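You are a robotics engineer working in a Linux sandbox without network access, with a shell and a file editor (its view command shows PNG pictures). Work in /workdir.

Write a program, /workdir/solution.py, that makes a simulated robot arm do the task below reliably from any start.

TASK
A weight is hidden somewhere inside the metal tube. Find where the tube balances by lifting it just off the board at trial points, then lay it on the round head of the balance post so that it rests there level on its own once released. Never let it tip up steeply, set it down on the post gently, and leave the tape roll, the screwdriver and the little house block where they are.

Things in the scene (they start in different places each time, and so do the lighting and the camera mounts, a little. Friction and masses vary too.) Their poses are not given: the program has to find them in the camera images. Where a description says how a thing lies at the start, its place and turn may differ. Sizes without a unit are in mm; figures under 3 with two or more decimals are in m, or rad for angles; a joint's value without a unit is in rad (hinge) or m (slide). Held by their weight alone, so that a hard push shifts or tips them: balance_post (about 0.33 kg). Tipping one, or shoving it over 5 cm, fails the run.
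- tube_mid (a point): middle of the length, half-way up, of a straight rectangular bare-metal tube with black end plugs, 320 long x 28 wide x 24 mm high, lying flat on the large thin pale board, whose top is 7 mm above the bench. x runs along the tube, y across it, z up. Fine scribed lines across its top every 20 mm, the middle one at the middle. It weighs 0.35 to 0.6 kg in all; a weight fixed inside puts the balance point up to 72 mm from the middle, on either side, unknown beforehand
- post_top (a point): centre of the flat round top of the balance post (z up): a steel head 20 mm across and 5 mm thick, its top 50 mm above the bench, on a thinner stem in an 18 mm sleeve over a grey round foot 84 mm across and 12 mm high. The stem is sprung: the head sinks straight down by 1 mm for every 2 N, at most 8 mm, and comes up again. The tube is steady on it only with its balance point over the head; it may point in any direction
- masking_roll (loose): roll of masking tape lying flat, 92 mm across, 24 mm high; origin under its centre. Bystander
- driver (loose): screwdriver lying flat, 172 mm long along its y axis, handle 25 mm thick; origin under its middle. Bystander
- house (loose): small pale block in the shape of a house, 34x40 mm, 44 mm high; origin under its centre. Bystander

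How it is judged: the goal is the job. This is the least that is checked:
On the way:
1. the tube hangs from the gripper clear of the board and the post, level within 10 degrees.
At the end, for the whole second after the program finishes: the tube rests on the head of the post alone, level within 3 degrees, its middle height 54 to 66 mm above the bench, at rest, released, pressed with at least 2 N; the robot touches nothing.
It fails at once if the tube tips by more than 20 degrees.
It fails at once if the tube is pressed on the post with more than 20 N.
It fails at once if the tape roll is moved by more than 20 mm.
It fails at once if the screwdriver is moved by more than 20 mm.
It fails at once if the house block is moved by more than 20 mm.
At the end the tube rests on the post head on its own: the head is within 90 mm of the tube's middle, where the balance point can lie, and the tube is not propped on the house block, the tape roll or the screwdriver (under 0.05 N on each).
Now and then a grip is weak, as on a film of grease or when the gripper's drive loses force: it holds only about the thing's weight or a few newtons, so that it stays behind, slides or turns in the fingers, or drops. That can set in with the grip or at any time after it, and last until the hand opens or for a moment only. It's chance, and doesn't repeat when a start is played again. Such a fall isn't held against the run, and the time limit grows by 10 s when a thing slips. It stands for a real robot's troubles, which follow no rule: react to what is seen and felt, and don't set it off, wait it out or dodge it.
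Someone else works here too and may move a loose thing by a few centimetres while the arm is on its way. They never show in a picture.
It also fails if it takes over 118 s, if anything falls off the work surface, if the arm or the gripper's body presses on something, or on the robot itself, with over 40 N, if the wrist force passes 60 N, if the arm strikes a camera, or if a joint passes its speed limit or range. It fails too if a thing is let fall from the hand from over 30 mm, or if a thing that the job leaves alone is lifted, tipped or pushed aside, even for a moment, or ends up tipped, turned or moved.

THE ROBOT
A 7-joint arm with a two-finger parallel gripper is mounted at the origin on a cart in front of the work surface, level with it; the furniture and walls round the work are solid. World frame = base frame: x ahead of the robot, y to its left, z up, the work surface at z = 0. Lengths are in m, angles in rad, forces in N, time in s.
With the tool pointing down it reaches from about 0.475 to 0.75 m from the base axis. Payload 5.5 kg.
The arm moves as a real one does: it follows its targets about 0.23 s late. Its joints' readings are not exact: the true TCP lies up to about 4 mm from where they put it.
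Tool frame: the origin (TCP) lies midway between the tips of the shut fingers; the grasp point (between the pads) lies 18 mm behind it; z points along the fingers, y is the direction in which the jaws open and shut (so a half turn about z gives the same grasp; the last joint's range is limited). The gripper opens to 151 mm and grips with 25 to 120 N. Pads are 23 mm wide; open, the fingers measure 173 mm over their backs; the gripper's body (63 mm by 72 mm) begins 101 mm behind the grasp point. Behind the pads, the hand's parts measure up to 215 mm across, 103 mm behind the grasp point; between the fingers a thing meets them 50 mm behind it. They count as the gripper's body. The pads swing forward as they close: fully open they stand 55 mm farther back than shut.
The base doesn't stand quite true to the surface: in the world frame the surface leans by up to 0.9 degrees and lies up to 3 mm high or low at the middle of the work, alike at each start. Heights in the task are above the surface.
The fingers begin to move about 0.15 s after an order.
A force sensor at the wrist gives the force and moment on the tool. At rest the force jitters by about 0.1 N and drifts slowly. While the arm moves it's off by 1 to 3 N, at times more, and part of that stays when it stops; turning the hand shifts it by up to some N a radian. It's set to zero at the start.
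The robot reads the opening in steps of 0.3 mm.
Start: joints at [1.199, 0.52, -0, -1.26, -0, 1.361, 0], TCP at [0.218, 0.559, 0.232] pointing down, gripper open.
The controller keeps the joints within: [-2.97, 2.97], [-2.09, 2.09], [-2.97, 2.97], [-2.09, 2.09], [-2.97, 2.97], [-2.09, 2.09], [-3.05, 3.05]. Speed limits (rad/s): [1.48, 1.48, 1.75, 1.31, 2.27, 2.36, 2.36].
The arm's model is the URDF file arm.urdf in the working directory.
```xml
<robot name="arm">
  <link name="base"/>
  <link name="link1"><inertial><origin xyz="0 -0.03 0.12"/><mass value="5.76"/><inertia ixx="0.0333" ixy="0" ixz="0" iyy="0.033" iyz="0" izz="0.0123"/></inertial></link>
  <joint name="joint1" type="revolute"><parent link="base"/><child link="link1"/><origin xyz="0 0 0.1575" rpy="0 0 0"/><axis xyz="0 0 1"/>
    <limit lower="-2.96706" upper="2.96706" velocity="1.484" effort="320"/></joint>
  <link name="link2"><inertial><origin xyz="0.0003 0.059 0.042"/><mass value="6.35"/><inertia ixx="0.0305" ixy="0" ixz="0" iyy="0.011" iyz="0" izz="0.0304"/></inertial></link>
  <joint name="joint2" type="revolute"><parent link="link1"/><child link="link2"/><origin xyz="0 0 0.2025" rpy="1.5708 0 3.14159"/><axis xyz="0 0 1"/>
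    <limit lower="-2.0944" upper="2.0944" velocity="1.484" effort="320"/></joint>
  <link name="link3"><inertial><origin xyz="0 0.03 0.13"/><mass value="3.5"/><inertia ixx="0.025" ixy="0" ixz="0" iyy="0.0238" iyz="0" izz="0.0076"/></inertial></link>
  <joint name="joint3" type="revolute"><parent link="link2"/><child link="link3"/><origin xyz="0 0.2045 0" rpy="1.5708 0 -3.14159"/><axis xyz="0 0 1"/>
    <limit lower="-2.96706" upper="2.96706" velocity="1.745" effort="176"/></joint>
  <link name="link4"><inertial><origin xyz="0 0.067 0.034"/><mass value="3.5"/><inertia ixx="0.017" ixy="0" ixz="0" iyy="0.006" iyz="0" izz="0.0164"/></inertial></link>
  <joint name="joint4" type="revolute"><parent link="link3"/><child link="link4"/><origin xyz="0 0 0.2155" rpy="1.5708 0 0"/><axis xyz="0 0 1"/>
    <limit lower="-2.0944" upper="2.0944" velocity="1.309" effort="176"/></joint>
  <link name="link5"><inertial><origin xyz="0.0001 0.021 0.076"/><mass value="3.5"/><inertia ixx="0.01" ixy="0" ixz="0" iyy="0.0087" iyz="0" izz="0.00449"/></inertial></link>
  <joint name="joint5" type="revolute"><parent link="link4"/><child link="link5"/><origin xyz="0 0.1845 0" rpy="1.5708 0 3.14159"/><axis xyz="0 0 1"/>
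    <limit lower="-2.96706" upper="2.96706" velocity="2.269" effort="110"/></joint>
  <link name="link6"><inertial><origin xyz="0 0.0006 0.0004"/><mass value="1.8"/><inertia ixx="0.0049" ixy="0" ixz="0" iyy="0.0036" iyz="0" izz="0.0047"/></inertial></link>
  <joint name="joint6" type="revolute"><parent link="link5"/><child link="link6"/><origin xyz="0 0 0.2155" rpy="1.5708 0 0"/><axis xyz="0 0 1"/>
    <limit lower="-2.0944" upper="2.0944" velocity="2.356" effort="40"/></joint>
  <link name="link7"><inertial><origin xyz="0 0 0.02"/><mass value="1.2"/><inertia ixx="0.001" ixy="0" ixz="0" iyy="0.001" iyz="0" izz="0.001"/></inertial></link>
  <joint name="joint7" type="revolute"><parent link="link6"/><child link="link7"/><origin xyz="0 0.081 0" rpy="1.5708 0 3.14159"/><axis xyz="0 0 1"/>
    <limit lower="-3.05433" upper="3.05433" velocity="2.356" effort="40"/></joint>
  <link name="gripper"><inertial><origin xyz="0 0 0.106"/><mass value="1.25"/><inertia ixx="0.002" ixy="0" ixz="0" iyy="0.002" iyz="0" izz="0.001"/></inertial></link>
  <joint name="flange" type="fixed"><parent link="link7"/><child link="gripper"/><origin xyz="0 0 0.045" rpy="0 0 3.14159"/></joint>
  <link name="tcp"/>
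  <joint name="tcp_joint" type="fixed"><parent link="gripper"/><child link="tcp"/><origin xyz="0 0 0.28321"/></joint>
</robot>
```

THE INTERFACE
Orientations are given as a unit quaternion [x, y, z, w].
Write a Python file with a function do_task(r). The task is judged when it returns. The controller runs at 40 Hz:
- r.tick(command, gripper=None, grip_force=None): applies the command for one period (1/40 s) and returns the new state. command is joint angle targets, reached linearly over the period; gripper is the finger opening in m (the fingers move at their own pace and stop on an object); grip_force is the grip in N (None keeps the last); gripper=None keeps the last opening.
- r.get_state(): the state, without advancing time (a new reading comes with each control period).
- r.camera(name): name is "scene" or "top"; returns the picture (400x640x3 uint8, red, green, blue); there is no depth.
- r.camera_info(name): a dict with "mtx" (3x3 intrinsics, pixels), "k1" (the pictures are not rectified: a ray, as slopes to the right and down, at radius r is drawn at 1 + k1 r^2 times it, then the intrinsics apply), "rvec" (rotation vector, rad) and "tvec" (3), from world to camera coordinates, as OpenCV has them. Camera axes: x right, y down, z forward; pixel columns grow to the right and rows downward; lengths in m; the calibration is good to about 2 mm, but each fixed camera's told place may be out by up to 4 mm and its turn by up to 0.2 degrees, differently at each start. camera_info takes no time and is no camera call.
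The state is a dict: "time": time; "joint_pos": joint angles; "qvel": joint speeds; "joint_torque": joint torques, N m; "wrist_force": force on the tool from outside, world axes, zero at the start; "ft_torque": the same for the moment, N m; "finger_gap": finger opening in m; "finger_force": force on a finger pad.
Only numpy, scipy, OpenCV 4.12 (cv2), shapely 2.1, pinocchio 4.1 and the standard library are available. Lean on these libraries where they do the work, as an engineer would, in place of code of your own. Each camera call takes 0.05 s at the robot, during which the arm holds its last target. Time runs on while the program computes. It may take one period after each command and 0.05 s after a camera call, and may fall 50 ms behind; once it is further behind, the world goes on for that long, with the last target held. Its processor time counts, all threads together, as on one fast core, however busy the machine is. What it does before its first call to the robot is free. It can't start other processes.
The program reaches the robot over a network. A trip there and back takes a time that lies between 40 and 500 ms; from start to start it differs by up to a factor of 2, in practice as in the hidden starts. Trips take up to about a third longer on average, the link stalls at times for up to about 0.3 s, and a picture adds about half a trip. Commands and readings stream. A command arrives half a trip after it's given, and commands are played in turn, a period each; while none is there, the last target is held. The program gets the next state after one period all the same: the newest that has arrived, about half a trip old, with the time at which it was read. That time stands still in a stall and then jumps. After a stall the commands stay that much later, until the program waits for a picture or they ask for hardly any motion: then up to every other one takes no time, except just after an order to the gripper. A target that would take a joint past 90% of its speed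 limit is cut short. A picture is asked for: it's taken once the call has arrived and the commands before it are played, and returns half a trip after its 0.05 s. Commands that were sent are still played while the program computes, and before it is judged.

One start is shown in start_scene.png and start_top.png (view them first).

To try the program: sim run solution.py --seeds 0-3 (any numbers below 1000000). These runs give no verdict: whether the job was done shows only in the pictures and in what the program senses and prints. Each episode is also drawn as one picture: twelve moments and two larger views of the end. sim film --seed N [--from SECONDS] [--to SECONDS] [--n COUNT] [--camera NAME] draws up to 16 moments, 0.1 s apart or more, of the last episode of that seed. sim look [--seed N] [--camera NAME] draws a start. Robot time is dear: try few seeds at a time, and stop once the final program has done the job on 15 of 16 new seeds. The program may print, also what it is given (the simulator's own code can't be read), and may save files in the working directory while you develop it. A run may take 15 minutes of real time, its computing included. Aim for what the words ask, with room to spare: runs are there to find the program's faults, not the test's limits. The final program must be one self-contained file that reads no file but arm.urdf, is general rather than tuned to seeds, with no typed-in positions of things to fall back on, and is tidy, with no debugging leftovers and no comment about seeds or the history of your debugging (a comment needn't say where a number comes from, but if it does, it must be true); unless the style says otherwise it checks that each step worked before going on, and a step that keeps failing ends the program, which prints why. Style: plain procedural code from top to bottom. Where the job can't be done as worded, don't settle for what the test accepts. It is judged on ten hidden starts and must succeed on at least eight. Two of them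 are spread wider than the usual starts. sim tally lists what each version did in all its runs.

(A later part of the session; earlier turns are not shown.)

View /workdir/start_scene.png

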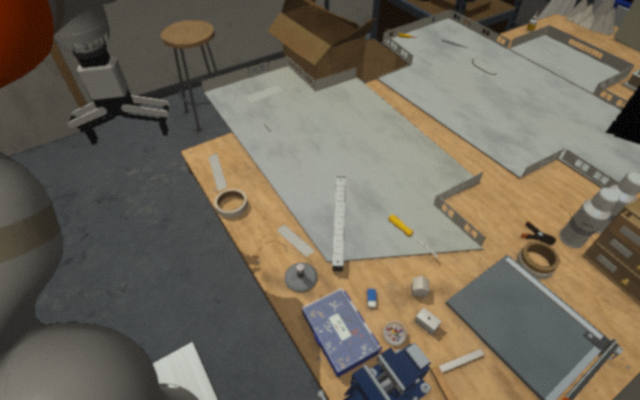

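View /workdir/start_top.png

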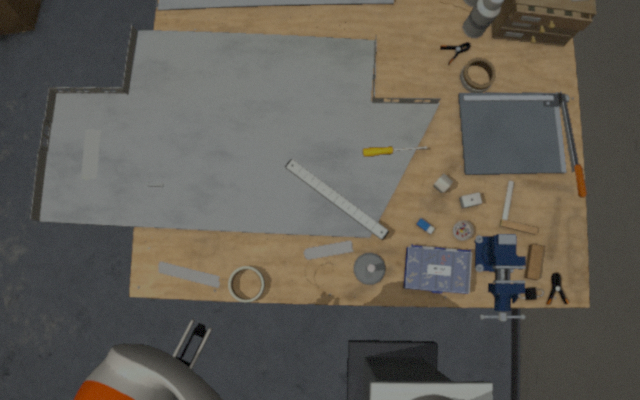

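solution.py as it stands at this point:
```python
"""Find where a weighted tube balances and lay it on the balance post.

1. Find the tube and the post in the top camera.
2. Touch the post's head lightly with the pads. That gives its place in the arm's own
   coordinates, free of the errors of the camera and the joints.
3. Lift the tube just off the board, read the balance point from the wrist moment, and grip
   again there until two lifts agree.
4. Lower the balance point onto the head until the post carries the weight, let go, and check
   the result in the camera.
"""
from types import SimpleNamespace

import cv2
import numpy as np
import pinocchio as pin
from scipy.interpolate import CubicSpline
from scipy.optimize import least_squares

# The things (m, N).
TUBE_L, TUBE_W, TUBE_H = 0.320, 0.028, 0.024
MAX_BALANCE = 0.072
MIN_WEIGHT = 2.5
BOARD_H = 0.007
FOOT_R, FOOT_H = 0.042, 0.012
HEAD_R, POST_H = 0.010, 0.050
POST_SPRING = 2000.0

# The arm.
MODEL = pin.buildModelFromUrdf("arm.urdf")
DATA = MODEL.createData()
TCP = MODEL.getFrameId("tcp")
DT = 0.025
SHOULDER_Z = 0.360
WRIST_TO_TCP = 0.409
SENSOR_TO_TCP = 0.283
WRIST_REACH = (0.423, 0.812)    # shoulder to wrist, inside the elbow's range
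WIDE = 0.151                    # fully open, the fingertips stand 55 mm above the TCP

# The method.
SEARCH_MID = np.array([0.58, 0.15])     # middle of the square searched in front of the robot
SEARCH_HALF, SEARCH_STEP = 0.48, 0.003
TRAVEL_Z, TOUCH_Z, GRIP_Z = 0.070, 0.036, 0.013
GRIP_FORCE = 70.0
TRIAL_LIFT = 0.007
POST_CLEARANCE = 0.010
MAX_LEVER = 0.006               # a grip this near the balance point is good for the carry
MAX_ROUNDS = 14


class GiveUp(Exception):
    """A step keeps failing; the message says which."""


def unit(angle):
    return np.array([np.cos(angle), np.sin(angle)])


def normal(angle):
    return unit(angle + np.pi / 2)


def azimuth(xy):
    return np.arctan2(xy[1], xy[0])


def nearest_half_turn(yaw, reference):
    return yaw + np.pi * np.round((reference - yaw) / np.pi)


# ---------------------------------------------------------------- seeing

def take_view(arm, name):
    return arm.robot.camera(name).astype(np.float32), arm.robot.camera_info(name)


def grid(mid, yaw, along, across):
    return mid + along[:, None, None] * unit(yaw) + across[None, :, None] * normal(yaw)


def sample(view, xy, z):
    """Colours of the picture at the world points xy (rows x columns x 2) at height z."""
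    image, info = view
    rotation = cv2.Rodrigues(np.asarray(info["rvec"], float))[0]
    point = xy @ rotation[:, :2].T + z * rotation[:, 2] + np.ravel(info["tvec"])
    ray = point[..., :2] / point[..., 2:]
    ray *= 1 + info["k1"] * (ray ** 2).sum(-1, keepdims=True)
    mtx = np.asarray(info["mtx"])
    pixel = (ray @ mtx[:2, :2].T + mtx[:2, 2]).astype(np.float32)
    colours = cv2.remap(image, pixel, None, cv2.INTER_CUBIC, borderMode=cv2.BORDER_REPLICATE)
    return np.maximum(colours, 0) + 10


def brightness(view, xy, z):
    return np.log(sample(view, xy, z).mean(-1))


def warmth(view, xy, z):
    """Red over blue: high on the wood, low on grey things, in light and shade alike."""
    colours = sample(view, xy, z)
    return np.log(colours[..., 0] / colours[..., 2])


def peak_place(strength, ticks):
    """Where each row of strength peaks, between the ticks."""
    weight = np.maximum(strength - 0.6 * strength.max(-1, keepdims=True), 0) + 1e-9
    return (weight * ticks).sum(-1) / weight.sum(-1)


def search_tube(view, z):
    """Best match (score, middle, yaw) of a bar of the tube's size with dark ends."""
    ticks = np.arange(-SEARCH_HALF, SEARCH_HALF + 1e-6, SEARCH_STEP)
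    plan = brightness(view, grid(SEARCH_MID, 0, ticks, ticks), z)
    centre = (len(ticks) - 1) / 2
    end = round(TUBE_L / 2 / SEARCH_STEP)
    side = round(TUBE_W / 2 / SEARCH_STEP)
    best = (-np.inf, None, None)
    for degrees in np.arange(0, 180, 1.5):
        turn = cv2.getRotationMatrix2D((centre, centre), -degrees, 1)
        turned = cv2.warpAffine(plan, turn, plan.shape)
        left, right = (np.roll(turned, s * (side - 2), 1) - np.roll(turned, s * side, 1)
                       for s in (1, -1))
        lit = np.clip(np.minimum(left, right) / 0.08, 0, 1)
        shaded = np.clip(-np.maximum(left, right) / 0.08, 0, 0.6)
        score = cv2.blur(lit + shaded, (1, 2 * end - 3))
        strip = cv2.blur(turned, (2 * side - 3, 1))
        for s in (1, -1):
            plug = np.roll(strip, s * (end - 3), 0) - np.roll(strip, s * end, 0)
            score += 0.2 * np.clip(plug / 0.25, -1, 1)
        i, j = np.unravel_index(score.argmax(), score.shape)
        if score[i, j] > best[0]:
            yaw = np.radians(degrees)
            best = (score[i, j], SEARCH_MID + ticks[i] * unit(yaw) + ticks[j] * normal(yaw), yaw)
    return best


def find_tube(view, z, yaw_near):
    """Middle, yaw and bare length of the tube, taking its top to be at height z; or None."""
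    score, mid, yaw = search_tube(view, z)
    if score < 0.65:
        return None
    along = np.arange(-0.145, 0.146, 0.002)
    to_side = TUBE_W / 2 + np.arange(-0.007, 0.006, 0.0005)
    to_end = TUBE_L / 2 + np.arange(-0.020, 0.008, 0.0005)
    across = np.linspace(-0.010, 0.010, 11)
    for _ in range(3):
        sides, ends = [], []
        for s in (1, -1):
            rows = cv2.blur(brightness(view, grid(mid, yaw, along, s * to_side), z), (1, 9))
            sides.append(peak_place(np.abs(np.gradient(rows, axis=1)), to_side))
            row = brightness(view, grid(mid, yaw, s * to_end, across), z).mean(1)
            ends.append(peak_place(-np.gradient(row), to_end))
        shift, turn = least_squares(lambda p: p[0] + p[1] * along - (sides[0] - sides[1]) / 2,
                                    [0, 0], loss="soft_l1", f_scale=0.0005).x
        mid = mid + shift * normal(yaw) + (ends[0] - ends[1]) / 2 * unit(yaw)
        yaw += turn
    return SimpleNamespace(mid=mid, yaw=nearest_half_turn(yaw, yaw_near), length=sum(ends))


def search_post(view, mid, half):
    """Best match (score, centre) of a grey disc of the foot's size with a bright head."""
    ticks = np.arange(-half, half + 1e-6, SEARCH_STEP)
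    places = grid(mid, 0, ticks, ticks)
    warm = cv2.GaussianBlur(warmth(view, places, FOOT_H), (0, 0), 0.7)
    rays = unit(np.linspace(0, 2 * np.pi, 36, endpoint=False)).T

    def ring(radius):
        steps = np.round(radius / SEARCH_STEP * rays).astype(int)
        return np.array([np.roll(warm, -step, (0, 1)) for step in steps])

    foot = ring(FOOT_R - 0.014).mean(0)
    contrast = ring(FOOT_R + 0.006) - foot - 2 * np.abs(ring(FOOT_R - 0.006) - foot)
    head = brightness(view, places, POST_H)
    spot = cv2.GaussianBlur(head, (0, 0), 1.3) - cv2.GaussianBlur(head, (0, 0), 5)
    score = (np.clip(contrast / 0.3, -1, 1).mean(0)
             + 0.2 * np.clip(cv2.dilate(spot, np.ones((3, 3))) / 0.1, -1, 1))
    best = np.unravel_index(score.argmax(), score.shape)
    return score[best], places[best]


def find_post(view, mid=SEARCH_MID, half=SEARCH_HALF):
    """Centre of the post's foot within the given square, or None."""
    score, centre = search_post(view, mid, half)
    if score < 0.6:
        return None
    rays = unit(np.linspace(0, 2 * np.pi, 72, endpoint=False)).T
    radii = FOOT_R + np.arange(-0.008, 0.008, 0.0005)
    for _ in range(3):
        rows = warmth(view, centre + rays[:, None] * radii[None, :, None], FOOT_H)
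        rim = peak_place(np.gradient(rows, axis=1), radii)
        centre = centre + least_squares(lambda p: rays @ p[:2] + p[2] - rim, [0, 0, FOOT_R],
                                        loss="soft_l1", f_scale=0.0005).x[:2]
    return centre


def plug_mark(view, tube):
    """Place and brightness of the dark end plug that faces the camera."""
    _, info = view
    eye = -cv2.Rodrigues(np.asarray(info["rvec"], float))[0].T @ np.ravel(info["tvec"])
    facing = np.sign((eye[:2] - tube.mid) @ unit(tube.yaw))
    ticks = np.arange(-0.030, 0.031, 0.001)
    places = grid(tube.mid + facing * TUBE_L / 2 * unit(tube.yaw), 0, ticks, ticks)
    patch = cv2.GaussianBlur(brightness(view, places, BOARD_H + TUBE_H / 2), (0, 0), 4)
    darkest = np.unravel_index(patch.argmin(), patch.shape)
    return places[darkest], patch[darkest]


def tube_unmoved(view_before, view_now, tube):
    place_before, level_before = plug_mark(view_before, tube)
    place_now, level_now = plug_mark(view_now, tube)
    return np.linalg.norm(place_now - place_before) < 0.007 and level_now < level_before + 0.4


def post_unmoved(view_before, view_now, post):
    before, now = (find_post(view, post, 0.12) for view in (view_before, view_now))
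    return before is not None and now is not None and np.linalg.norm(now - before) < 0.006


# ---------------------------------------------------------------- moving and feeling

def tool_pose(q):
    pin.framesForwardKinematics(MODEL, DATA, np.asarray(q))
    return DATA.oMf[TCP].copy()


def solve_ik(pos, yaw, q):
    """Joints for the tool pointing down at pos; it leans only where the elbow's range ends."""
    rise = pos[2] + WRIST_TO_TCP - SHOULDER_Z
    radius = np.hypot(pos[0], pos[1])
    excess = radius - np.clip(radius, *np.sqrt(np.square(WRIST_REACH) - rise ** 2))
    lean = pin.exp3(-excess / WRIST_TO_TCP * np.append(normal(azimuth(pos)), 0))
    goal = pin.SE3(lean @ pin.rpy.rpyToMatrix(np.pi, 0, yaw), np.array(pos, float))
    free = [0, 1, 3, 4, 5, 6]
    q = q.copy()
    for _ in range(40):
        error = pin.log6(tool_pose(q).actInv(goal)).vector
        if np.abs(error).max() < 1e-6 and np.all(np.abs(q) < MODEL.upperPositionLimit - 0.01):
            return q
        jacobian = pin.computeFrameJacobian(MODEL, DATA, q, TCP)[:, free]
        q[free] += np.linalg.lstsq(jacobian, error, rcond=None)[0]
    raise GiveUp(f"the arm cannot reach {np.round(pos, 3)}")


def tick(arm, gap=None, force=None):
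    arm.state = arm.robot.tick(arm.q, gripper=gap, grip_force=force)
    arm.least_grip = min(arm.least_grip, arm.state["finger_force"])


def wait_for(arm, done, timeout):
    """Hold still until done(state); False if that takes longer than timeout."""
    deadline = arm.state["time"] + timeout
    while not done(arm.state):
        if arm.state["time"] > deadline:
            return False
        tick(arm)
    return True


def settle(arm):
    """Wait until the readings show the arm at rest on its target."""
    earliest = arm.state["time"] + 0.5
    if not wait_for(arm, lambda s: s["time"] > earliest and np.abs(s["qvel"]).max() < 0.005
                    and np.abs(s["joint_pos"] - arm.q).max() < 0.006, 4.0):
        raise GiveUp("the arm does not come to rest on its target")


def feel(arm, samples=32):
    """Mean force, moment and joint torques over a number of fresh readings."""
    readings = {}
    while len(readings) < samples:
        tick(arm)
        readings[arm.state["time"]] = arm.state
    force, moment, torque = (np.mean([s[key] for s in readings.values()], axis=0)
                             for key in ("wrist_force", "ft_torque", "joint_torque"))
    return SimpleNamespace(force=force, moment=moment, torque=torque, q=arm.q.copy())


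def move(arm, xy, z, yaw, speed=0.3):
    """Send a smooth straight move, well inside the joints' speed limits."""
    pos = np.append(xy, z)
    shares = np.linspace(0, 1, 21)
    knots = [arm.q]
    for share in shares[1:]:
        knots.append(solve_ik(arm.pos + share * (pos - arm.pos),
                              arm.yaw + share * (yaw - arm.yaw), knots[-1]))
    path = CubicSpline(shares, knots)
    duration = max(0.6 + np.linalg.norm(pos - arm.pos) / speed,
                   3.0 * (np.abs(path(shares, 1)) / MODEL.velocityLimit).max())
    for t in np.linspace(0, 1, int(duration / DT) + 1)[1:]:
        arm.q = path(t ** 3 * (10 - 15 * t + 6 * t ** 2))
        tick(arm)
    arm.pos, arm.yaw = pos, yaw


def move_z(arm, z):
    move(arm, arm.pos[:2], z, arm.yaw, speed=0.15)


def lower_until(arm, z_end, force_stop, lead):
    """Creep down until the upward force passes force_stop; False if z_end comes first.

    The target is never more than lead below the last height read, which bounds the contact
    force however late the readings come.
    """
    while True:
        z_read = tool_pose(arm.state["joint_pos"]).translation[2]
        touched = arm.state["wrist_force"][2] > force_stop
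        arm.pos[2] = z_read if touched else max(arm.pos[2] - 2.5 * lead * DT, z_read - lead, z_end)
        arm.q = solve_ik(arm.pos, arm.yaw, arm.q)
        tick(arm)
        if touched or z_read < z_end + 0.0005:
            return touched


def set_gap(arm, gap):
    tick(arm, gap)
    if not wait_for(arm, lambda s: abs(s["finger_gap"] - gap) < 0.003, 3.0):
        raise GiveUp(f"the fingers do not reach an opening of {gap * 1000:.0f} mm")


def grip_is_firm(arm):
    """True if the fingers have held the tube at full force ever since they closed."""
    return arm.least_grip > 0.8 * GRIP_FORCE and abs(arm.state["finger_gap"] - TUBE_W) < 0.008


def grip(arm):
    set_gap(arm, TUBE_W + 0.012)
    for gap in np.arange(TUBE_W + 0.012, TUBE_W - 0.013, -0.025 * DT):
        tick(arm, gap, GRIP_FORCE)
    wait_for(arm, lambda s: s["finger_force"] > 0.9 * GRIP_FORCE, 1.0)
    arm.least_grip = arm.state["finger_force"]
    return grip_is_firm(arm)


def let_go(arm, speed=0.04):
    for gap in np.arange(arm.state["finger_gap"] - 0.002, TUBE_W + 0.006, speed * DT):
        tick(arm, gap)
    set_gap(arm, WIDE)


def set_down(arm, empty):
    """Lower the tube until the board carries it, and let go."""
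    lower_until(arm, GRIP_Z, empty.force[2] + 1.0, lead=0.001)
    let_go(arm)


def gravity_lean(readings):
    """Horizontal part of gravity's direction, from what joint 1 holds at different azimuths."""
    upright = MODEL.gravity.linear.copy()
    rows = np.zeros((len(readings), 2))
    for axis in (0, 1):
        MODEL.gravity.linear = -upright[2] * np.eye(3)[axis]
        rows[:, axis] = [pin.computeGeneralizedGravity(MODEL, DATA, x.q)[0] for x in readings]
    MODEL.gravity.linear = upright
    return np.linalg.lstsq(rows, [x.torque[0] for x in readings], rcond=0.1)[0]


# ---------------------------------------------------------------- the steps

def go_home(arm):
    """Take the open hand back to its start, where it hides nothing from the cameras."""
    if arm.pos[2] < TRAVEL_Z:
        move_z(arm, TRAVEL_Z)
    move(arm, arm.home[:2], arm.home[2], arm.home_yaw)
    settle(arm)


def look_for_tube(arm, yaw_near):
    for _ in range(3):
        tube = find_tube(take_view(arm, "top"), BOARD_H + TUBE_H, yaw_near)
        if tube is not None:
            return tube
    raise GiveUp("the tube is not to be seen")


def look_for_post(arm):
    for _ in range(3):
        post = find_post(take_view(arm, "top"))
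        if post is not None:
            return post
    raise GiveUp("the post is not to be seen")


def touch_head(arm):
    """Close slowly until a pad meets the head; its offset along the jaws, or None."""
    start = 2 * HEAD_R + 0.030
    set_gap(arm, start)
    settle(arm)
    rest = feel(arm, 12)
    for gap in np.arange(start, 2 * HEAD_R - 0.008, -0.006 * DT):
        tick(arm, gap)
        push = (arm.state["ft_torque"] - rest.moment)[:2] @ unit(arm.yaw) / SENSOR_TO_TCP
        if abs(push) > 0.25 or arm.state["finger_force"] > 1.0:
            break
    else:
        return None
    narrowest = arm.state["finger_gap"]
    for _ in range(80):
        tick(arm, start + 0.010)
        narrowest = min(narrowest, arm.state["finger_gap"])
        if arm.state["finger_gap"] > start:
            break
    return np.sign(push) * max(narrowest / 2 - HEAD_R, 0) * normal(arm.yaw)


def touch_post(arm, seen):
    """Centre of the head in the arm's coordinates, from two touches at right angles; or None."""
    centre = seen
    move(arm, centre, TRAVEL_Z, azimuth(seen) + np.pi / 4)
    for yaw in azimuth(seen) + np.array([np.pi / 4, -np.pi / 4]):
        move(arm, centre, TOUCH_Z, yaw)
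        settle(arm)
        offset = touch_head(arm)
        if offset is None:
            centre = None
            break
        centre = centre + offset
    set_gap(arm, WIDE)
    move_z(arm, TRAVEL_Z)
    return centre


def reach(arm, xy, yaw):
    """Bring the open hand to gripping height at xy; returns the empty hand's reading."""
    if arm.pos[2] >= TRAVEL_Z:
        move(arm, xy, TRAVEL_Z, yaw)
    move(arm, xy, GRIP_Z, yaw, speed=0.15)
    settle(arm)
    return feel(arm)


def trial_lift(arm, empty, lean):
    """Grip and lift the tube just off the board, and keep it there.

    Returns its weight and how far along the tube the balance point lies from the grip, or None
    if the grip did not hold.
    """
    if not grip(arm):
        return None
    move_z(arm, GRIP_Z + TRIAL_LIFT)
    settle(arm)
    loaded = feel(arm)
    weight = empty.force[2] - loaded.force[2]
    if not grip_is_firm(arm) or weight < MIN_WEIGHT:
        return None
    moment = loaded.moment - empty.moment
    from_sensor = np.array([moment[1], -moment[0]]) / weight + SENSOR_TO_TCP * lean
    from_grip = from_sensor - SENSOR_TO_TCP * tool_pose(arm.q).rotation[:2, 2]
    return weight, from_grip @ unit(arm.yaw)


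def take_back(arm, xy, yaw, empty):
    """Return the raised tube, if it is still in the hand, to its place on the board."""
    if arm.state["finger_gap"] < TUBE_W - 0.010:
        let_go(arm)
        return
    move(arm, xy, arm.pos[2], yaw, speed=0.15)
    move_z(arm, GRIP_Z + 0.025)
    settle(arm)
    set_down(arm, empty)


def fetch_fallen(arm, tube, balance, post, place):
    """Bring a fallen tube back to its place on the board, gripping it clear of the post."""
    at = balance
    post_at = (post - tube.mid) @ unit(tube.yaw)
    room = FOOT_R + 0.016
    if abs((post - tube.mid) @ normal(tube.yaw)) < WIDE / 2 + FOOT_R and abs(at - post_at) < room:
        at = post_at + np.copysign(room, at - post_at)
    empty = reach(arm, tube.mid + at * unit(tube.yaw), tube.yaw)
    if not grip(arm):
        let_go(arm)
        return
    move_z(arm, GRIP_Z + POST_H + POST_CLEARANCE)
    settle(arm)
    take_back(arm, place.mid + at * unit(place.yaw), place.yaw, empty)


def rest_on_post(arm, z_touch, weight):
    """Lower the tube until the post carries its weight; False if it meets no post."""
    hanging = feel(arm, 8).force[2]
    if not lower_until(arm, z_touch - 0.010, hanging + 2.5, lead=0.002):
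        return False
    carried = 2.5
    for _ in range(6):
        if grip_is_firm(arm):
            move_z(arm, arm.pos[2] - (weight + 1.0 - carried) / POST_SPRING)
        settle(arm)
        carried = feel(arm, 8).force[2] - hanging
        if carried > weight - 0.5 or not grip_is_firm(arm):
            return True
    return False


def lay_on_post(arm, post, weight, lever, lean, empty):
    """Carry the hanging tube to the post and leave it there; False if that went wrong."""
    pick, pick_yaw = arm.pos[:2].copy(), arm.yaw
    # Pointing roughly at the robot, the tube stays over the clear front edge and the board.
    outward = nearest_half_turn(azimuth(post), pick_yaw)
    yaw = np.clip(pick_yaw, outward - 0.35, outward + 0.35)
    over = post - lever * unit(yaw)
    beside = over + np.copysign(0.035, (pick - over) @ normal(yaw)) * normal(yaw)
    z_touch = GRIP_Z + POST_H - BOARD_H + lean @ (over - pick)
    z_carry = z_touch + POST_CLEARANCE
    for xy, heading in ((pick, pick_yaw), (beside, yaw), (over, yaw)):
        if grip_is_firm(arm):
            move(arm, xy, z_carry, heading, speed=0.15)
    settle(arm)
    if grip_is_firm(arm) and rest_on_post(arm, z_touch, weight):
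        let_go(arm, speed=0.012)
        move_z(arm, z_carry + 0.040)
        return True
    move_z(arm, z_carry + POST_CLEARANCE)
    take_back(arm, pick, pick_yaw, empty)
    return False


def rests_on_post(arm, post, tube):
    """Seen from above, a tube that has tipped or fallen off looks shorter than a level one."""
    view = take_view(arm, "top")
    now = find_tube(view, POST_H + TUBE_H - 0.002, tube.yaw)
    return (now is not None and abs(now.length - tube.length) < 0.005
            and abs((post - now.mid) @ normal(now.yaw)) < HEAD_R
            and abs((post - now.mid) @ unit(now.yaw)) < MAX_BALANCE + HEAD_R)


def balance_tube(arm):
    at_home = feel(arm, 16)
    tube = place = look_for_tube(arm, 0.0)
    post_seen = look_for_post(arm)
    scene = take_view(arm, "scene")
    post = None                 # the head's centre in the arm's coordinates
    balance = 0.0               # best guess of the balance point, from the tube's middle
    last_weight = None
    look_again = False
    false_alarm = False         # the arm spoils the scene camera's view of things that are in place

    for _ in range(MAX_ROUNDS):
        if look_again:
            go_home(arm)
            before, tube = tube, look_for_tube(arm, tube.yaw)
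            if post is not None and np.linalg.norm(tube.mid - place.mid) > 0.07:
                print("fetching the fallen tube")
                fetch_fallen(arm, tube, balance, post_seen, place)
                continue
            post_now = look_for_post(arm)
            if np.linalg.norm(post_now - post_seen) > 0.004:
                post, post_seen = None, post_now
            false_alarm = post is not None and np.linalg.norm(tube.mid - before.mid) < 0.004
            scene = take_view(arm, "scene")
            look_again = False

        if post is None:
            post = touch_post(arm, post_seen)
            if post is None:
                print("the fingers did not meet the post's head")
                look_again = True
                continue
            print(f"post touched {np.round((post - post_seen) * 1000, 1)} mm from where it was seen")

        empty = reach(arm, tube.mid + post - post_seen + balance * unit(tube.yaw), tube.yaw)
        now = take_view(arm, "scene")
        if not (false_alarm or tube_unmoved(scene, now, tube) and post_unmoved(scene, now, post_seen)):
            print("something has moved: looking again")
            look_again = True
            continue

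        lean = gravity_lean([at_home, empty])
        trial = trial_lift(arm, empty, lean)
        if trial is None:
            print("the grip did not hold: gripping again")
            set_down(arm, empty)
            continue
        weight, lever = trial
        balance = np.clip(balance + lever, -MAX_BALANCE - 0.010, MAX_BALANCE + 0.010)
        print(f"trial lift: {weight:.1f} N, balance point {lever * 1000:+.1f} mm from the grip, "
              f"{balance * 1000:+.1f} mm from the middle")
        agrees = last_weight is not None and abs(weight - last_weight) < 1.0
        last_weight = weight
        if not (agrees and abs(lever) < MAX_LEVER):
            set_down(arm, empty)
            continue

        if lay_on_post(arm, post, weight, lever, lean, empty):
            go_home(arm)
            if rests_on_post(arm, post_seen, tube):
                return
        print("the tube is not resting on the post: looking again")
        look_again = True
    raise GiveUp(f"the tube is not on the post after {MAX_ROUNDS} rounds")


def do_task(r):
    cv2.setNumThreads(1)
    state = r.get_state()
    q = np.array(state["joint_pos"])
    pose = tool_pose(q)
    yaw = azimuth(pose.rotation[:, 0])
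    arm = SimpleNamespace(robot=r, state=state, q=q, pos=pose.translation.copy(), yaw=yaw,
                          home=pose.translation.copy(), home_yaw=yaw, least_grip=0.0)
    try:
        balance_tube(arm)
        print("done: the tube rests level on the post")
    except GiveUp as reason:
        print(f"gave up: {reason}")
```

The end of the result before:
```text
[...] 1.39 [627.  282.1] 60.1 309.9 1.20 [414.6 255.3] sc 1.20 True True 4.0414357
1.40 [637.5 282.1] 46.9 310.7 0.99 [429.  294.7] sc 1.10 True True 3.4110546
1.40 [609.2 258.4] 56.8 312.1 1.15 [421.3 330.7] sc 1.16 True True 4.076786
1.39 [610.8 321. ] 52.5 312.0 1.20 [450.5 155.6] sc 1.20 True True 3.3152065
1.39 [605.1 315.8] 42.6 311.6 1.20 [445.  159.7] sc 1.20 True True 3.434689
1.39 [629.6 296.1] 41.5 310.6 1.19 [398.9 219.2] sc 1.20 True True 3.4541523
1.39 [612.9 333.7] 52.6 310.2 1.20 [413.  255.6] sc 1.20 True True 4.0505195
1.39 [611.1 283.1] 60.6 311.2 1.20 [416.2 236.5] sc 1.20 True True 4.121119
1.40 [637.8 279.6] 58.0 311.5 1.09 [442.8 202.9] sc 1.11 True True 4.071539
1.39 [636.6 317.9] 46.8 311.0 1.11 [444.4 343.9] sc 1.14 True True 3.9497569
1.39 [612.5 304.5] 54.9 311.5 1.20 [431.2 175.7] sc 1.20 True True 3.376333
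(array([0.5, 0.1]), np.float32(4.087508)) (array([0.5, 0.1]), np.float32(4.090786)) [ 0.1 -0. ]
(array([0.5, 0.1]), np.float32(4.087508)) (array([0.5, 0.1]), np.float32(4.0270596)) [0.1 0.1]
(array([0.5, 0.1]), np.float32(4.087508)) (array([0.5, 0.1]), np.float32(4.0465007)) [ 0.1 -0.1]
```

```bash
cd /workdir; python3 - <<'E'
s=open('solution.py').read()
s=s.replace('''    tube = place = look_for_tube(arm, 0.0)
''','''    tube = look_for_tube(arm, azimuth(SEARCH_MID) + np.pi / 6)
''').replace("azimuth(SEARCH_MID) + np.pi / 6","azimuth(SEARCH_MID)")
s=s.replace('''    look_again = False
    false_alarm = False         # the arm spoils the scene camera's view of things that are in place
''','''    picked_from = None          # where the tube lay before a carry that went wrong
    look_again = alarm = False
    false_alarm = False         # the arm spoils the scene camera's view of things that are in place
''')
s=s.replace('''            if post is not None and np.linalg.norm(tube.mid - place.mid) > 0.07:
                print("fetching the fallen tube")
                fetch_fallen(arm, tube, balance, post_seen, place)
                continue
''','''            if picked_from is not None and np.linalg.norm(tube.mid - picked_from.mid) > 0.025:
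                print("fetching the fallen tube")
                fetch_fallen(arm, tube, balance, post_seen, picked_from)
                continue
''')
s=s.replace('''            false_alarm = post is not None and np.linalg.norm(tube.mid - before.mid) < 0.004
            scene = take_view(arm, "scene")
            look_again = False
''','''            elif alarm and np.linalg.norm(tube.mid - before.mid) < 0.004:
                false_alarm = True
            scene = take_view(arm, "scene")
            picked_from, look_again, alarm = None, False, False
''')
s=s.replace('''            print("something has moved: looking again")
            look_again = True
''','''            print("something has moved: looking again")
            look_again = alarm = True
''')
s=s.replace('''        print("the tube is not resting on the post: looking again")
        look_again = True
''','''        print("the tube is not resting on the post: looking again")
        picked_from, look_again = tube, True
''')
open('solution.py','w').write(s)
E
cat > dev/tail.py <<'E'

_LOG=[];_P=[]
def _wrap(name):
    f=globals()[name]
    def g(arm,*a,**k):
        t=arm.state['time']; out=f(arm,*a,**k)
        if name=='lower_until': print('   [%.1f-%.1f] lower'%(t,arm.state['time']),out,'z-zend %.1f'%((arm.pos[2]-a[0])*1e3))
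        elif name=='rest_on_post': print('   [%.1f] rest'%arm.state['time'],out,arm.state['wrist_force'].round(1))
        elif name=='take_view': _P.append((t,a[0],out[0].astype(np.uint8),out[1]))
        else: print('   [%.1f-%.1f] %s least %.0f'%(t,arm.state['time'],name,arm.least_grip))
        return out
    globals()[name]=g
for _n in ('lower_until','rest_on_post','take_view','touch_post','lay_on_post','trial_lift'): _wrap(_n)
_tick=tick
def tick(arm,*a,**k):
    _tick(arm,*a,**k); _LOG.append((arm.state,arm.q.copy()))
_rests=rests_on_post
def rests_on_post(arm,post,tube):
    ok=_rests(arm,post,tube); v=(_P[-1][2].astype(np.float32),_P[-1][3]); n=find_tube(v,.072,tube.yaw)
    print('   final',ok,n and 'score %.2f dL %.1f lat %.1f along %.1f'%(search_tube(v,.072)[0],(n.length-tube.length)*1e3,(post-n.mid)@normal(n.yaw)*1e3,(post-n.mid)@unit(n.yaw)*1e3))
    return ok
_do=do_task
def do_task(r):
    import pickle
    try: _do(r)
    finally:
        k=int(_P[0][3]['tvec'][0]*1e6); print('   log',k); pickle.dump((_LOG,_P),open('/workdir/data/run_%d.pkl'%k,'wb'))
E
cat solution.py dev/tail.py > dev/dbg.py; sim run dev/dbg.py --seeds 0-3
```

```text
seed 0: ran (57.95 s, 0.87 s of it while the program computed)
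  peaks (forces smoothed over 0.04 s; joint_speed as a share of its limit): {'wrist_N': 21.15, 'joint_speed': 0.6}
  printed:
       [0.4-22.2] touch_post least 0
    post touched [-2.2  1.4] mm from where it was seen
       [26.4-31.0] trial_lift least 66
    trial lift: 5.1 N, balance point -51.7 mm from the grip, -51.7 mm from the middle
       [31.0-33.9] lower True z-zend 0.9
       [37.7-42.1] trial_lift least 64
    trial lift: 5.0 N, balance point -3.9 mm from the grip, -55.7 mm from the middle
       [46.2-48.8] lower True z-zend 9.6
       [50.1] rest True [-0.3 -0.4  0.9]
       [42.1-53.2] lay_on_post least 0
       final True score 1.40 dL -0.3 lat 1.5 along -56.3
    done: the tube rests level on the post
       log 304496
seed 1: ran (62.51 s, 0.85 s of it while the program computed)
  peaks (forces smoothed over 0.04 s; joint_speed as a share of its limit): {'wrist_N': 18.2, 'joint_speed': 0.61}
  printed:
       [0.4-24.2] touch_post least 0
    post touched [ 2.2 -1. ] mm from where it was seen
       [28.9-33.5] trial_lift least 65
    trial lift: 4.9 N, balance point +11.3 mm from the grip, +11.3 mm from the middle
       [33.5-36.4] lower True z-zend 0.9
       [40.0-44.6] trial_lift least 65
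    trial lift: 5.5 N, balance point -0.1 mm from the grip, +11.3 mm from the middle
       [49.4-52.3] lower True z-zend 9.4
       [53.6] rest True [-0.9 -0.4  1.7]
       [44.6-56.8] lay_on_post least 0
       final True score 1.28 dL -0.1 lat -2.1 along 11.6
    done: the tube rests level on the post
       log 298460
seed 2: ran (70.88 s, 1.05 s of it while the program computed)
  peaks (forces smoothed over 0.04 s; joint_speed as a share of its limit): {'wrist_N': 18.0, 'joint_speed': 0.6}; upsets: ['balance_tube was moved 19 mm at 25.2 s']
  printed:
       [0.4-24.1] touch_post least 0
    post touched [-1.1  0.5] mm from where it was seen
    something has moved: looking again
       [38.6-43.0] trial_lift least 65
    trial lift: 4.3 N, balance point -26.6 mm from the grip, -26.6 mm from the middle
       [43.0-45.8] lower True z-zend 0.9
       [49.4-53.7] trial_lift least 65
    trial lift: 4.2 N, balance point -2.7 mm from the grip, -29.3 mm from the middle
       [58.3-60.8] lower True z-zend 9.3
       [62.1] rest True [-1.  -0.7  1.3]
       [53.7-65.1] lay_on_post least 0
       final True score 1.40 dL 1.2 lat 1.4 along -28.8
    done: the tube rests level on the post
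       log 312067
seed 3: ran (71.25 s, 0.87 s of it while the program computed)
  peaks (forces smoothed over 0.04 s; joint_speed as a share of its limit): {'wrist_N': 18.09, 'joint_speed': 0.6}; upsets: ['balance_tube was moved 25 mm at 3.8 s']
  printed:
       [0.4-23.4] touch_post least 0
    post touched [1.4 4.2] mm from where it was seen
    something has moved: looking again
       [38.0-42.5] trial_lift least 65
    trial lift: 4.8 N, balance point +10.3 mm from the grip, +10.3 mm from the middle
       [42.5-45.4] lower True z-zend 0.9
       [48.9-53.4] trial_lift least 65
    trial lift: 4.4 N, balance point +0.4 mm from the grip, +10.7 mm from the middle
       [58.5-61.1] lower True z-zend 9.8
       [62.5] rest True [-0.2 -0.3  0.2]
       [53.4-65.6] lay_on_post least 0
       final True score 1.40 dL 1.0 lat 1.5 along 11.5
    done: the tube rests level on the post
       log 303534
seed 0 drawn, picture: /workdir/pics/film_29_0.png
seed 1 drawn, picture: /workdir/pics/film_29_1.png
seed 2 drawn, picture: /workdir/pics/film_29_2.png
seed 3 drawn, picture: /workdir/pics/film_29_3.png
4 run
```

View /workdir/pics/film_29_2.png

```bash
cd /workdir; sim film --seed 2 --from 59 --to 70.8 --n 12
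```

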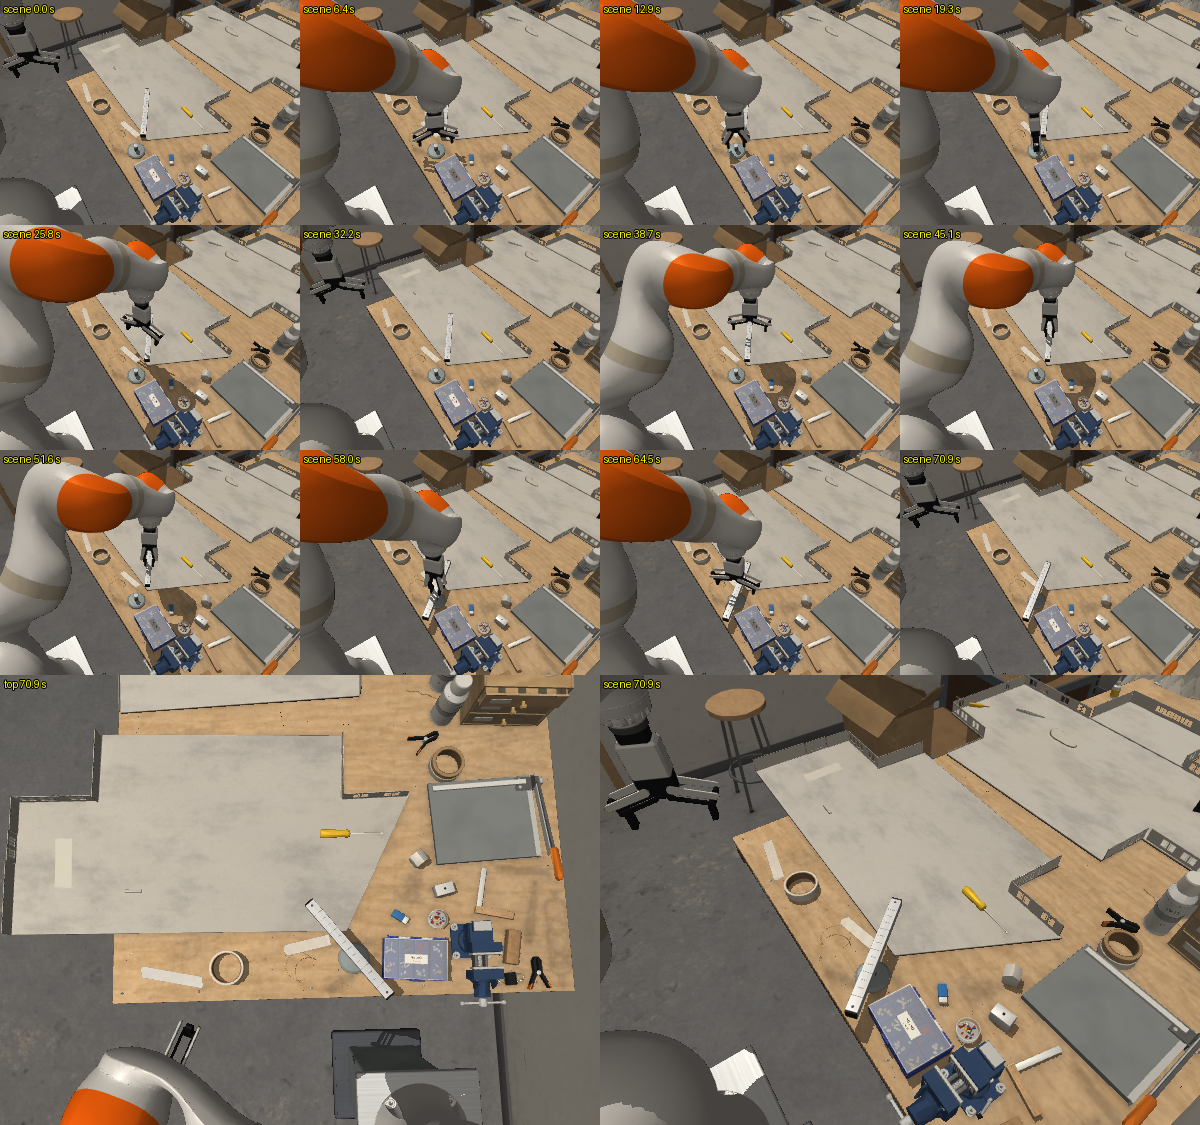

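```text
picture: /workdir/pics/part_0_2.png
```

```bash
cd /workdir; python3 - <<'E'
s=open('solution.py').read()
def rep(a,b):
    global s
    assert s.count(a)==1,(a,s.count(a)); s=s.replace(a,b)
rep('WIDE = 0.151                    # fully open, the fingertips stand 55 mm above the TCP\n','')
rep('''TRAVEL_Z, TOUCH_Z, GRIP_Z = 0.070, 0.036, 0.013
''','''TRAVEL_Z, HOVER_Z, TOUCH_Z, GRIP_Z = 0.070, 0.040, 0.036, 0.013
OPEN_GAP = 0.064
''')
rep('''        tick(arm, gap)
    set_gap(arm, WIDE)''','''        tick(arm, gap)
    set_gap(arm, OPEN_GAP)''')
rep('''    start = 2 * HEAD_R + 0.030
    set_gap(arm, start)
    settle(arm)
''','''    start = 2 * HEAD_R + 0.028
    settle(arm)
    set_gap(arm, start)
    wait_for(arm, lambda s: s["finger_gap"] < start + 0.0005, 0.5)
''')
rep("-0.006 * DT","-0.007 * DT")
rep('''    for _ in range(80):
        tick(arm, start + 0.010)
        narrowest = min(narrowest, arm.state["finger_gap"])
        if arm.state["finger_gap"] > start:
            break
''','''    for _ in range(80):
        tick(arm, OPEN_GAP)
        narrowest = min(narrowest, arm.state["finger_gap"])
        if arm.state["finger_gap"] > start:
            break
''')
rep('''    centre = seen
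    move(arm''','''    centre = seen
    tick(arm, OPEN_GAP)
    move(arm''')
rep('''        settle(arm)
        offset = touch_head''','''        offset = touch_head''')
rep('''    set_gap(arm, WIDE)
    move_z(arm, TRAVEL_Z)''','''    set_gap(arm, OPEN_GAP)
    move_z(arm, TRAVEL_Z)''')
a=s.index('def reach(');b=s.index('def trial_lift')
s=s[:a]+'''def reach(arm, xy, yaw):
    """Bring the open hand to xy: to just above the tube, or along it if already astride it."""
    if arm.pos[2] > HOVER_Z:
        move(arm, xy, TRAVEL_Z, yaw)
        move_z(arm, HOVER_Z)
    else:
        move(arm, xy, GRIP_Z, yaw, speed=0.15)
    settle(arm)


def straddle(arm):
    """Lower the open hand round the tube; returns the empty hand's reading."""
    if arm.pos[2] > GRIP_Z:
        move_z(arm, GRIP_Z)
        settle(arm)
    return feel(arm)


'''+s[b:]
rep('''    if arm.state["finger_gap"] < TUBE_W - 0.010:
        let_go(arm)''','''    if hand_is_empty(arm):
        let_go(arm)''')
rep('''def grip_is_firm(arm):
    """True if the fingers have held the tube at full force ever since they closed."""
    return arm.least_grip > 0.8 * GRIP_FORCE and abs(arm.state["finger_gap"] - TUBE_W) < 0.008
''','''def hand_is_empty(arm):
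    return arm.state["finger_gap"] < TUBE_W - 0.009


def grip_is_firm(arm):
    """True if the fingers have held the tube at full force ever since they closed."""
    return arm.least_grip > 0.8 * GRIP_FORCE and not hand_is_empty(arm)
''')
rep('''    if abs((post - tube.mid) @ normal(tube.yaw)) < WIDE / 2 + FOOT_R and abs(at - post_at) < room:
        at = post_at + np.copysign(room, at - post_at)
    empty = reach(arm, tube.mid + at * unit(tube.yaw), tube.yaw)
''','''    post_aside = abs((post - tube.mid) @ normal(tube.yaw))
    if post_aside < OPEN_GAP / 2 + room and abs(at - post_at) < room:
        at = post_at + np.copysign(room, at - post_at)
    reach(arm, tube.mid + at * unit(tube.yaw), tube.yaw)
    empty = straddle(arm)
''')
a=s.index('def rest_on_post(');b=s.index('def balance_tube')
s=s[:a]+'''def rest_on_post(arm, z_touch, weight, empty):
    """Lower the tube until the post carries its weight; False if it meets no post."""
    hanging = feel(arm, 8).force[2]
    if not grip_is_firm(arm) and hanging > empty.force[2] - weight / 2:
        return True             # it has slid down onto the head already
    if not lower_until(arm, z_touch - 0.010, hanging + 2.5, lead=0.002):
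        return False
    carried = 2.5
    for _ in range(6):
        if grip_is_firm(arm):
            move_z(arm, arm.pos[2] - (weight + 1.0 - carried) / POST_SPRING)
        settle(arm)
        carried = feel(arm, 8).force[2] - hanging
        if carried > weight - 0.5 or not grip_is_firm(arm):
            return True
    return False


def lay_on_post(arm, post, weight, lever, lean, empty):
    """Carry the hanging tube to the post and let go; take it back if that goes wrong."""
    pick, pick_yaw = arm.pos[:2].copy(), arm.yaw
    # Pointing roughly at the robot, the tube keeps away from the clutter beside the post.
    outward = nearest_half_turn(azimuth(post), pick_yaw)
    yaw = np.clip(pick_yaw, outward - 0.35, outward + 0.35)
    over = post - lever * unit(yaw)
    beside = over + np.copysign(0.035, (pick - over) @ normal(yaw)) * normal(yaw)
    z_touch = GRIP_Z + POST_H - BOARD_H + lean @ (over - pick)
    z_carry = z_touch + POST_CLEARANCE
    for xy, heading in ((pick, pick_yaw), (beside, yaw), (over, yaw)):
        if not grip_is_firm(arm):
            break
        move(arm, xy, z_carry, heading, speed=0.15)
    else:
        settle(arm)
        if rest_on_post(arm, z_touch, weight, empty):
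            let_go(arm, speed=0.012)
            move_z(arm, z_carry + 0.040)
            return
        move_z(arm, z_carry + POST_CLEARANCE)
    print("the carry went wrong")
    take_back(arm, pick, pick_yaw, empty)


def rests_on_post(arm, tube):
    """Seen from above, a tube that has tipped or fallen looks shorter than one on the post."""
    for _ in range(2):
        now = find_tube(take_view(arm, "top"), POST_H + TUBE_H - 0.002, tube.yaw)
        if now is not None and now.length > tube.length - 0.005:
            return True
    return False


'''+s[b:]
rep('''    move(arm, xy, arm.pos[2], yaw, speed=0.15)
    move_z(arm, GRIP_Z + 0.025)
    settle(arm)
    set_down(arm, empty)''','''    if arm.pos[2] > HOVER_Z:
        move(arm, xy, arm.pos[2], yaw, speed=0.15)
        move_z(arm, GRIP_Z + 0.020)
    settle(arm)
    set_down(arm, empty)''')
rep('''        empty = reach(arm, tube.mid + post - post_seen + balance * unit(tube.yaw), tube.yaw)
        now = take_view(arm, "scene")
        if not (false_alarm or tube_unmoved(scene, now, tube) and post_unmoved(scene, now, post_seen)):
''','''        reach(arm, tube.mid + post - post_seen + balance * unit(tube.yaw), tube.yaw)
        now = take_view(arm, "scene")
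        in_place = tube_unmoved(scene, now, tube) and post_unmoved(scene, now, post_seen)
        if not (in_place or false_alarm):
''')
rep('''        lean = gravity_lean([at_home, empty])
''','''        scene = now
        empty = straddle(arm)
        lean = gravity_lean([at_home, empty])
''')
rep('''            print("the grip did not hold: gripping again")
''','''            print("the grip did not hold: gripping again")
            look_again = hand_is_empty(arm)
''')
rep('''        if lay_on_post(arm, post, weight, lever, lean, empty):
            go_home(arm)
            if rests_on_post(arm, post_seen, tube):
                return
''','''        lay_on_post(arm, post, weight, lever, lean, empty)
        go_home(arm)
        if rests_on_post(arm, tube):
            return
''')
rep('''    if arm.pos[2] < TRAVEL_Z:
        move_z(arm, TRAVEL_Z)
    move(arm, arm.home[:2], arm.home[2], arm.home_yaw)
''','''    if np.allclose(arm.pos, arm.home):
        return
    if arm.pos[2] < TRAVEL_Z:
        move_z(arm, TRAVEL_Z)
    move(arm, arm.home[:2], arm.home[2], arm.home_yaw)
''')
rep('''            print(f"post touched {np.round((post - post_seen) * 1000, 1)} mm from where it was seen")''','''            print(f"post: {np.round((post - post_seen) * 1000, 1)} mm from where it was seen")''')
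open('solution.py','w').write(s)
t=open('dev/tail.py').read()
t=t.replace("def rests_on_post(arm,post,tube):\n    ok=_rests(arm,post,tube);","def rests_on_post(arm,tube):\n    ok=_rests(arm,tube); post=find_post((_P[0][2].astype(np.float32),_P[0][3]));")
open('dev/tail.py','w').write(t)
E
cat > dev/drop.py <<'E'

_D={'on':False,'done':False}
_lay=lay_on_post
def lay_on_post(arm,post,*a):
    _D['on']=not _D['done']; _D['post']=post; return _lay(arm,post,*a)
_t2=tick
def tick(arm,gap=None,force=None):
    if _D['on']:
        d=np.linalg.norm(tool_pose(arm.q).translation[:2]-_D['post'])
        if d<DROP_AT: _D.update(on=False,done=True,n=0); print('   DROP at',arm.state['time'])
    if 'n' in _D:
        _D['n']+=1; gap=.031
        if _D['n']>20: gap=.015; del _D['n']
    _t2(arm,gap,force)
E
python3 - <<'E'
import os; os.chdir('/workdir')
from solution import *
q0=np.array([1.199,.52,0,-1.26,0,1.361,0])
for r in (.36,.38,.40,.42,.78,.80,.82,.84):
  for z in (.013,.07):
    q=q0
    p0=tool_pose(q0).translation; p=np.array([*(r*unit(.4)),z])
    for u in np.linspace(0,1,21): q=solve_ik(p0+u*(p-p0),1.2-.3*u,q)
    print(r,z,q.round(2),np.degrees(np.arccos(-tool_pose(q).rotation[2,2])).round(1))
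E
for x in "0.14 4" "0.075 5" "0.025 6"; do set -- $x; (cat solution.py dev/tail.py dev/drop.py; echo "DROP_AT=$1") > dev/drop_$2.py; sim run dev/drop_$2.py --seeds $2; done
```

```text
0.36 0.013 [ 0.4   0.44  0.   -2.06 -0.    0.78 -0.5 ] 8.2
0.36 0.07 [ 0.4   0.3   0.   -2.06 -0.    0.89 -0.5 ] 6.4
0.38 0.013 [ 0.4   0.44  0.   -2.06 -0.    0.74 -0.5 ] 5.4
0.38 0.07 [ 0.4   0.3   0.   -2.06 -0.    0.85 -0.5 ] 3.6
0.4 0.013 [ 0.4   0.44  0.   -2.06 -0.    0.69 -0.5 ] 2.6
0.4 0.07 [ 0.4   0.3   0.   -2.06 -0.    0.8  -0.5 ] 0.8
0.42 0.013 [ 0.4   0.44  0.   -2.05 -0.    0.65 -0.5 ] nan
0.42 0.07 [ 0.4   0.32  0.   -2.02 -0.    0.8  -0.5 ] nan
0.78 0.013 [ 0.4   1.2   0.   -0.61  0.    1.34 -0.5 ] nan
0.78 0.07 [ 0.4   1.15  0.   -0.55  0.    1.44 -0.5 ] nan
0.8 0.013 [ 0.4   1.29  0.   -0.42  0.    1.44 -0.5 ] nan
0.8 0.07 [ 0.4   1.26  0.   -0.33  0.    1.55 -0.5 ] nan
0.82 0.013 [ 0.4   1.36  0.   -0.28  0.    1.48 -0.5 ] 1.5
0.82 0.07 [ 0.4   1.29  0.   -0.28  0.    1.53 -0.5 ] 2.3
0.84 0.013 [ 0.4   1.36  0.   -0.28  0.    1.43 -0.5 ] 4.3
0.84 0.07 [ 0.4   1.29  0.   -0.28  0.    1.48 -0.5 ] 5.2
seed 4: ran (98.82 s, 1.88 s of it while the program computed)
  peaks (forces smoothed over 0.04 s; joint_speed as a share of its limit): {'wrist_N': 23.4, 'joint_speed': 0.61}
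  printed:
       [0.4-18.5] touch_post least 0
    post: [2.8 0. ] mm from where it was seen
       [24.6-28.0] trial_lift least 64
    trial lift: 5.0 N, balance point +18.3 mm from the grip, +18.3 mm from the middle
       [28.0-30.9] lower True z-zend 0.9
       [34.1-37.6] trial_lift least 70
    trial lift: 5.4 N, balance point -0.5 mm from the grip, +17.7 mm from the middle
       DROP at 39.6333
    the carry went wrong
       [37.6-42.1] lay_on_post least 0
       final False score 1.18 dL -9.8 lat 70.1 along -92.5
    the tube is not resting on the post: looking again
    fetching the fallen tube
       [58.5-66.4] lower True z-zend 1.2
       [78.8-82.3] trial_lift least 69
    trial lift: 5.2 N, balance point +2.3 mm from the grip, +20.0 mm from the middle
       [87.3-89.8] lower True z-zend 9.6
       [91.1] rest True [-0.3 -0.2  0.6]
       [82.3-93.6] lay_on_post least 0
       final True score 1.40 dL 1.1 lat -0.8 along 19.0
    done: the tube rests level on the post
       log 303743
seed 4 drawn, picture: /workdir/pics/film_30_4.png
1 run
seed 5: ran (132.46 s, 1.82 s of it while the program computed)
  peaks (forces smoothed over 0.04 s; joint_speed as a share of its limit): {'wrist_N': 25.48, 'joint_speed': 0.6}
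  printed:
       [0.4-19.9] touch_post least 0
    post: [0.2 0.8] mm from where it was seen
       [26.3-29.8] trial_lift least 11
    the grip did not hold: gripping again
       [29.8-30.2] lower True z-zend 6.9
       [33.3-36.8] trial_lift least 43
    the grip did not hold: gripping again
       [36.8-37.3] lower True z-zend 6.8
       [40.4-43.9] trial_lift least 63
    trial lift: 4.9 N, balance point +14.8 mm from the grip, +14.8 mm from the middle
       [43.9-46.7] lower True z-zend 0.9
       [50.0-53.5] trial_lift least 63
    trial lift: 4.6 N, balance point +0.2 mm from the grip, +14.9 mm from the middle
       DROP at 56.25
    the carry went wrong
       [61.5-70.5] lower False z-zend 0.0
       [53.5-71.5] lay_on_post least 0
       final False score 1.17 dL -8.6 lat 75.0 along -31.0
    the tube is not resting on the post: looking again
    fetching the fallen tube
       [90.9-97.8] lower True z-zend 3.8
       [111.2-114.9] trial_lift least 63
    trial lift: 4.2 N, balance point +3.3 mm from the grip, +18.3 mm from the middle
       [120.2-122.8] lower True z-zend 9.6
       [124.1] rest True [-0.3 -0.5  0.4]
       [114.9-126.9] lay_on_post least 0
       final True score 1.40 dL 1.5 lat -0.1 along 18.1
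    done: the tube rests level on the post
       log 302733
seed 5 drawn, picture: /workdir/pics/film_31_5.png
1 run
seed 6: ran (113.98 s, 2.08 s of it while the program computed)
  peaks (forces smoothed over 0.04 s; joint_speed as a share of its limit): {'wrist_N': 34.24, 'joint_speed': 0.6}
  printed:
       [0.4-20.0] touch_post least 0
    post: [0.4 2.1] mm from where it was seen
       [26.0-29.6] trial_lift least 65
    trial lift: 4.9 N, balance point +13.2 mm from the grip, +13.2 mm from the middle
       [29.6-31.0] lower True z-zend 5.0
       [34.5-38.1] trial_lift least 65
    trial lift: 5.3 N, balance point -28.7 mm from the grip, -15.5 mm from the middle
       [38.1-41.0] lower True z-zend 0.9
       [44.7-48.3] trial_lift least 65
    trial lift: 4.9 N, balance point +0.3 mm from the grip, -15.2 mm from the middle
       DROP at 51.2417
       [52.6] rest True [ 0.3 -0.1 -0. ]
       [48.3-55.8] lay_on_post least 0
       final False score 1.15 dL -10.1 lat 59.6 along -11.8
    the tube is not resting on the post: looking again
    fetching the fallen tube
       [74.6-80.9] lower True z-zend 6.3
       [93.7-97.3] trial_lift least 65
    trial lift: 5.4 N, balance point -3.0 mm from the grip, -18.2 mm from the middle
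       [101.7-104.6] lower True z-zend 9.5
       [105.9] rest True [-0.8 -0.1  1.5]
       [97.3-108.4] lay_on_post least 0
       final True score 1.39 dL 0.4 lat 1.6 along -18.1
    done: the tube rests level on the post
       log 271620
seed 6 drawn, picture: /workdir/pics/film_32_6.png
1 run
<stdin>:9: RuntimeWarning: invalid value encountered in arccos
```

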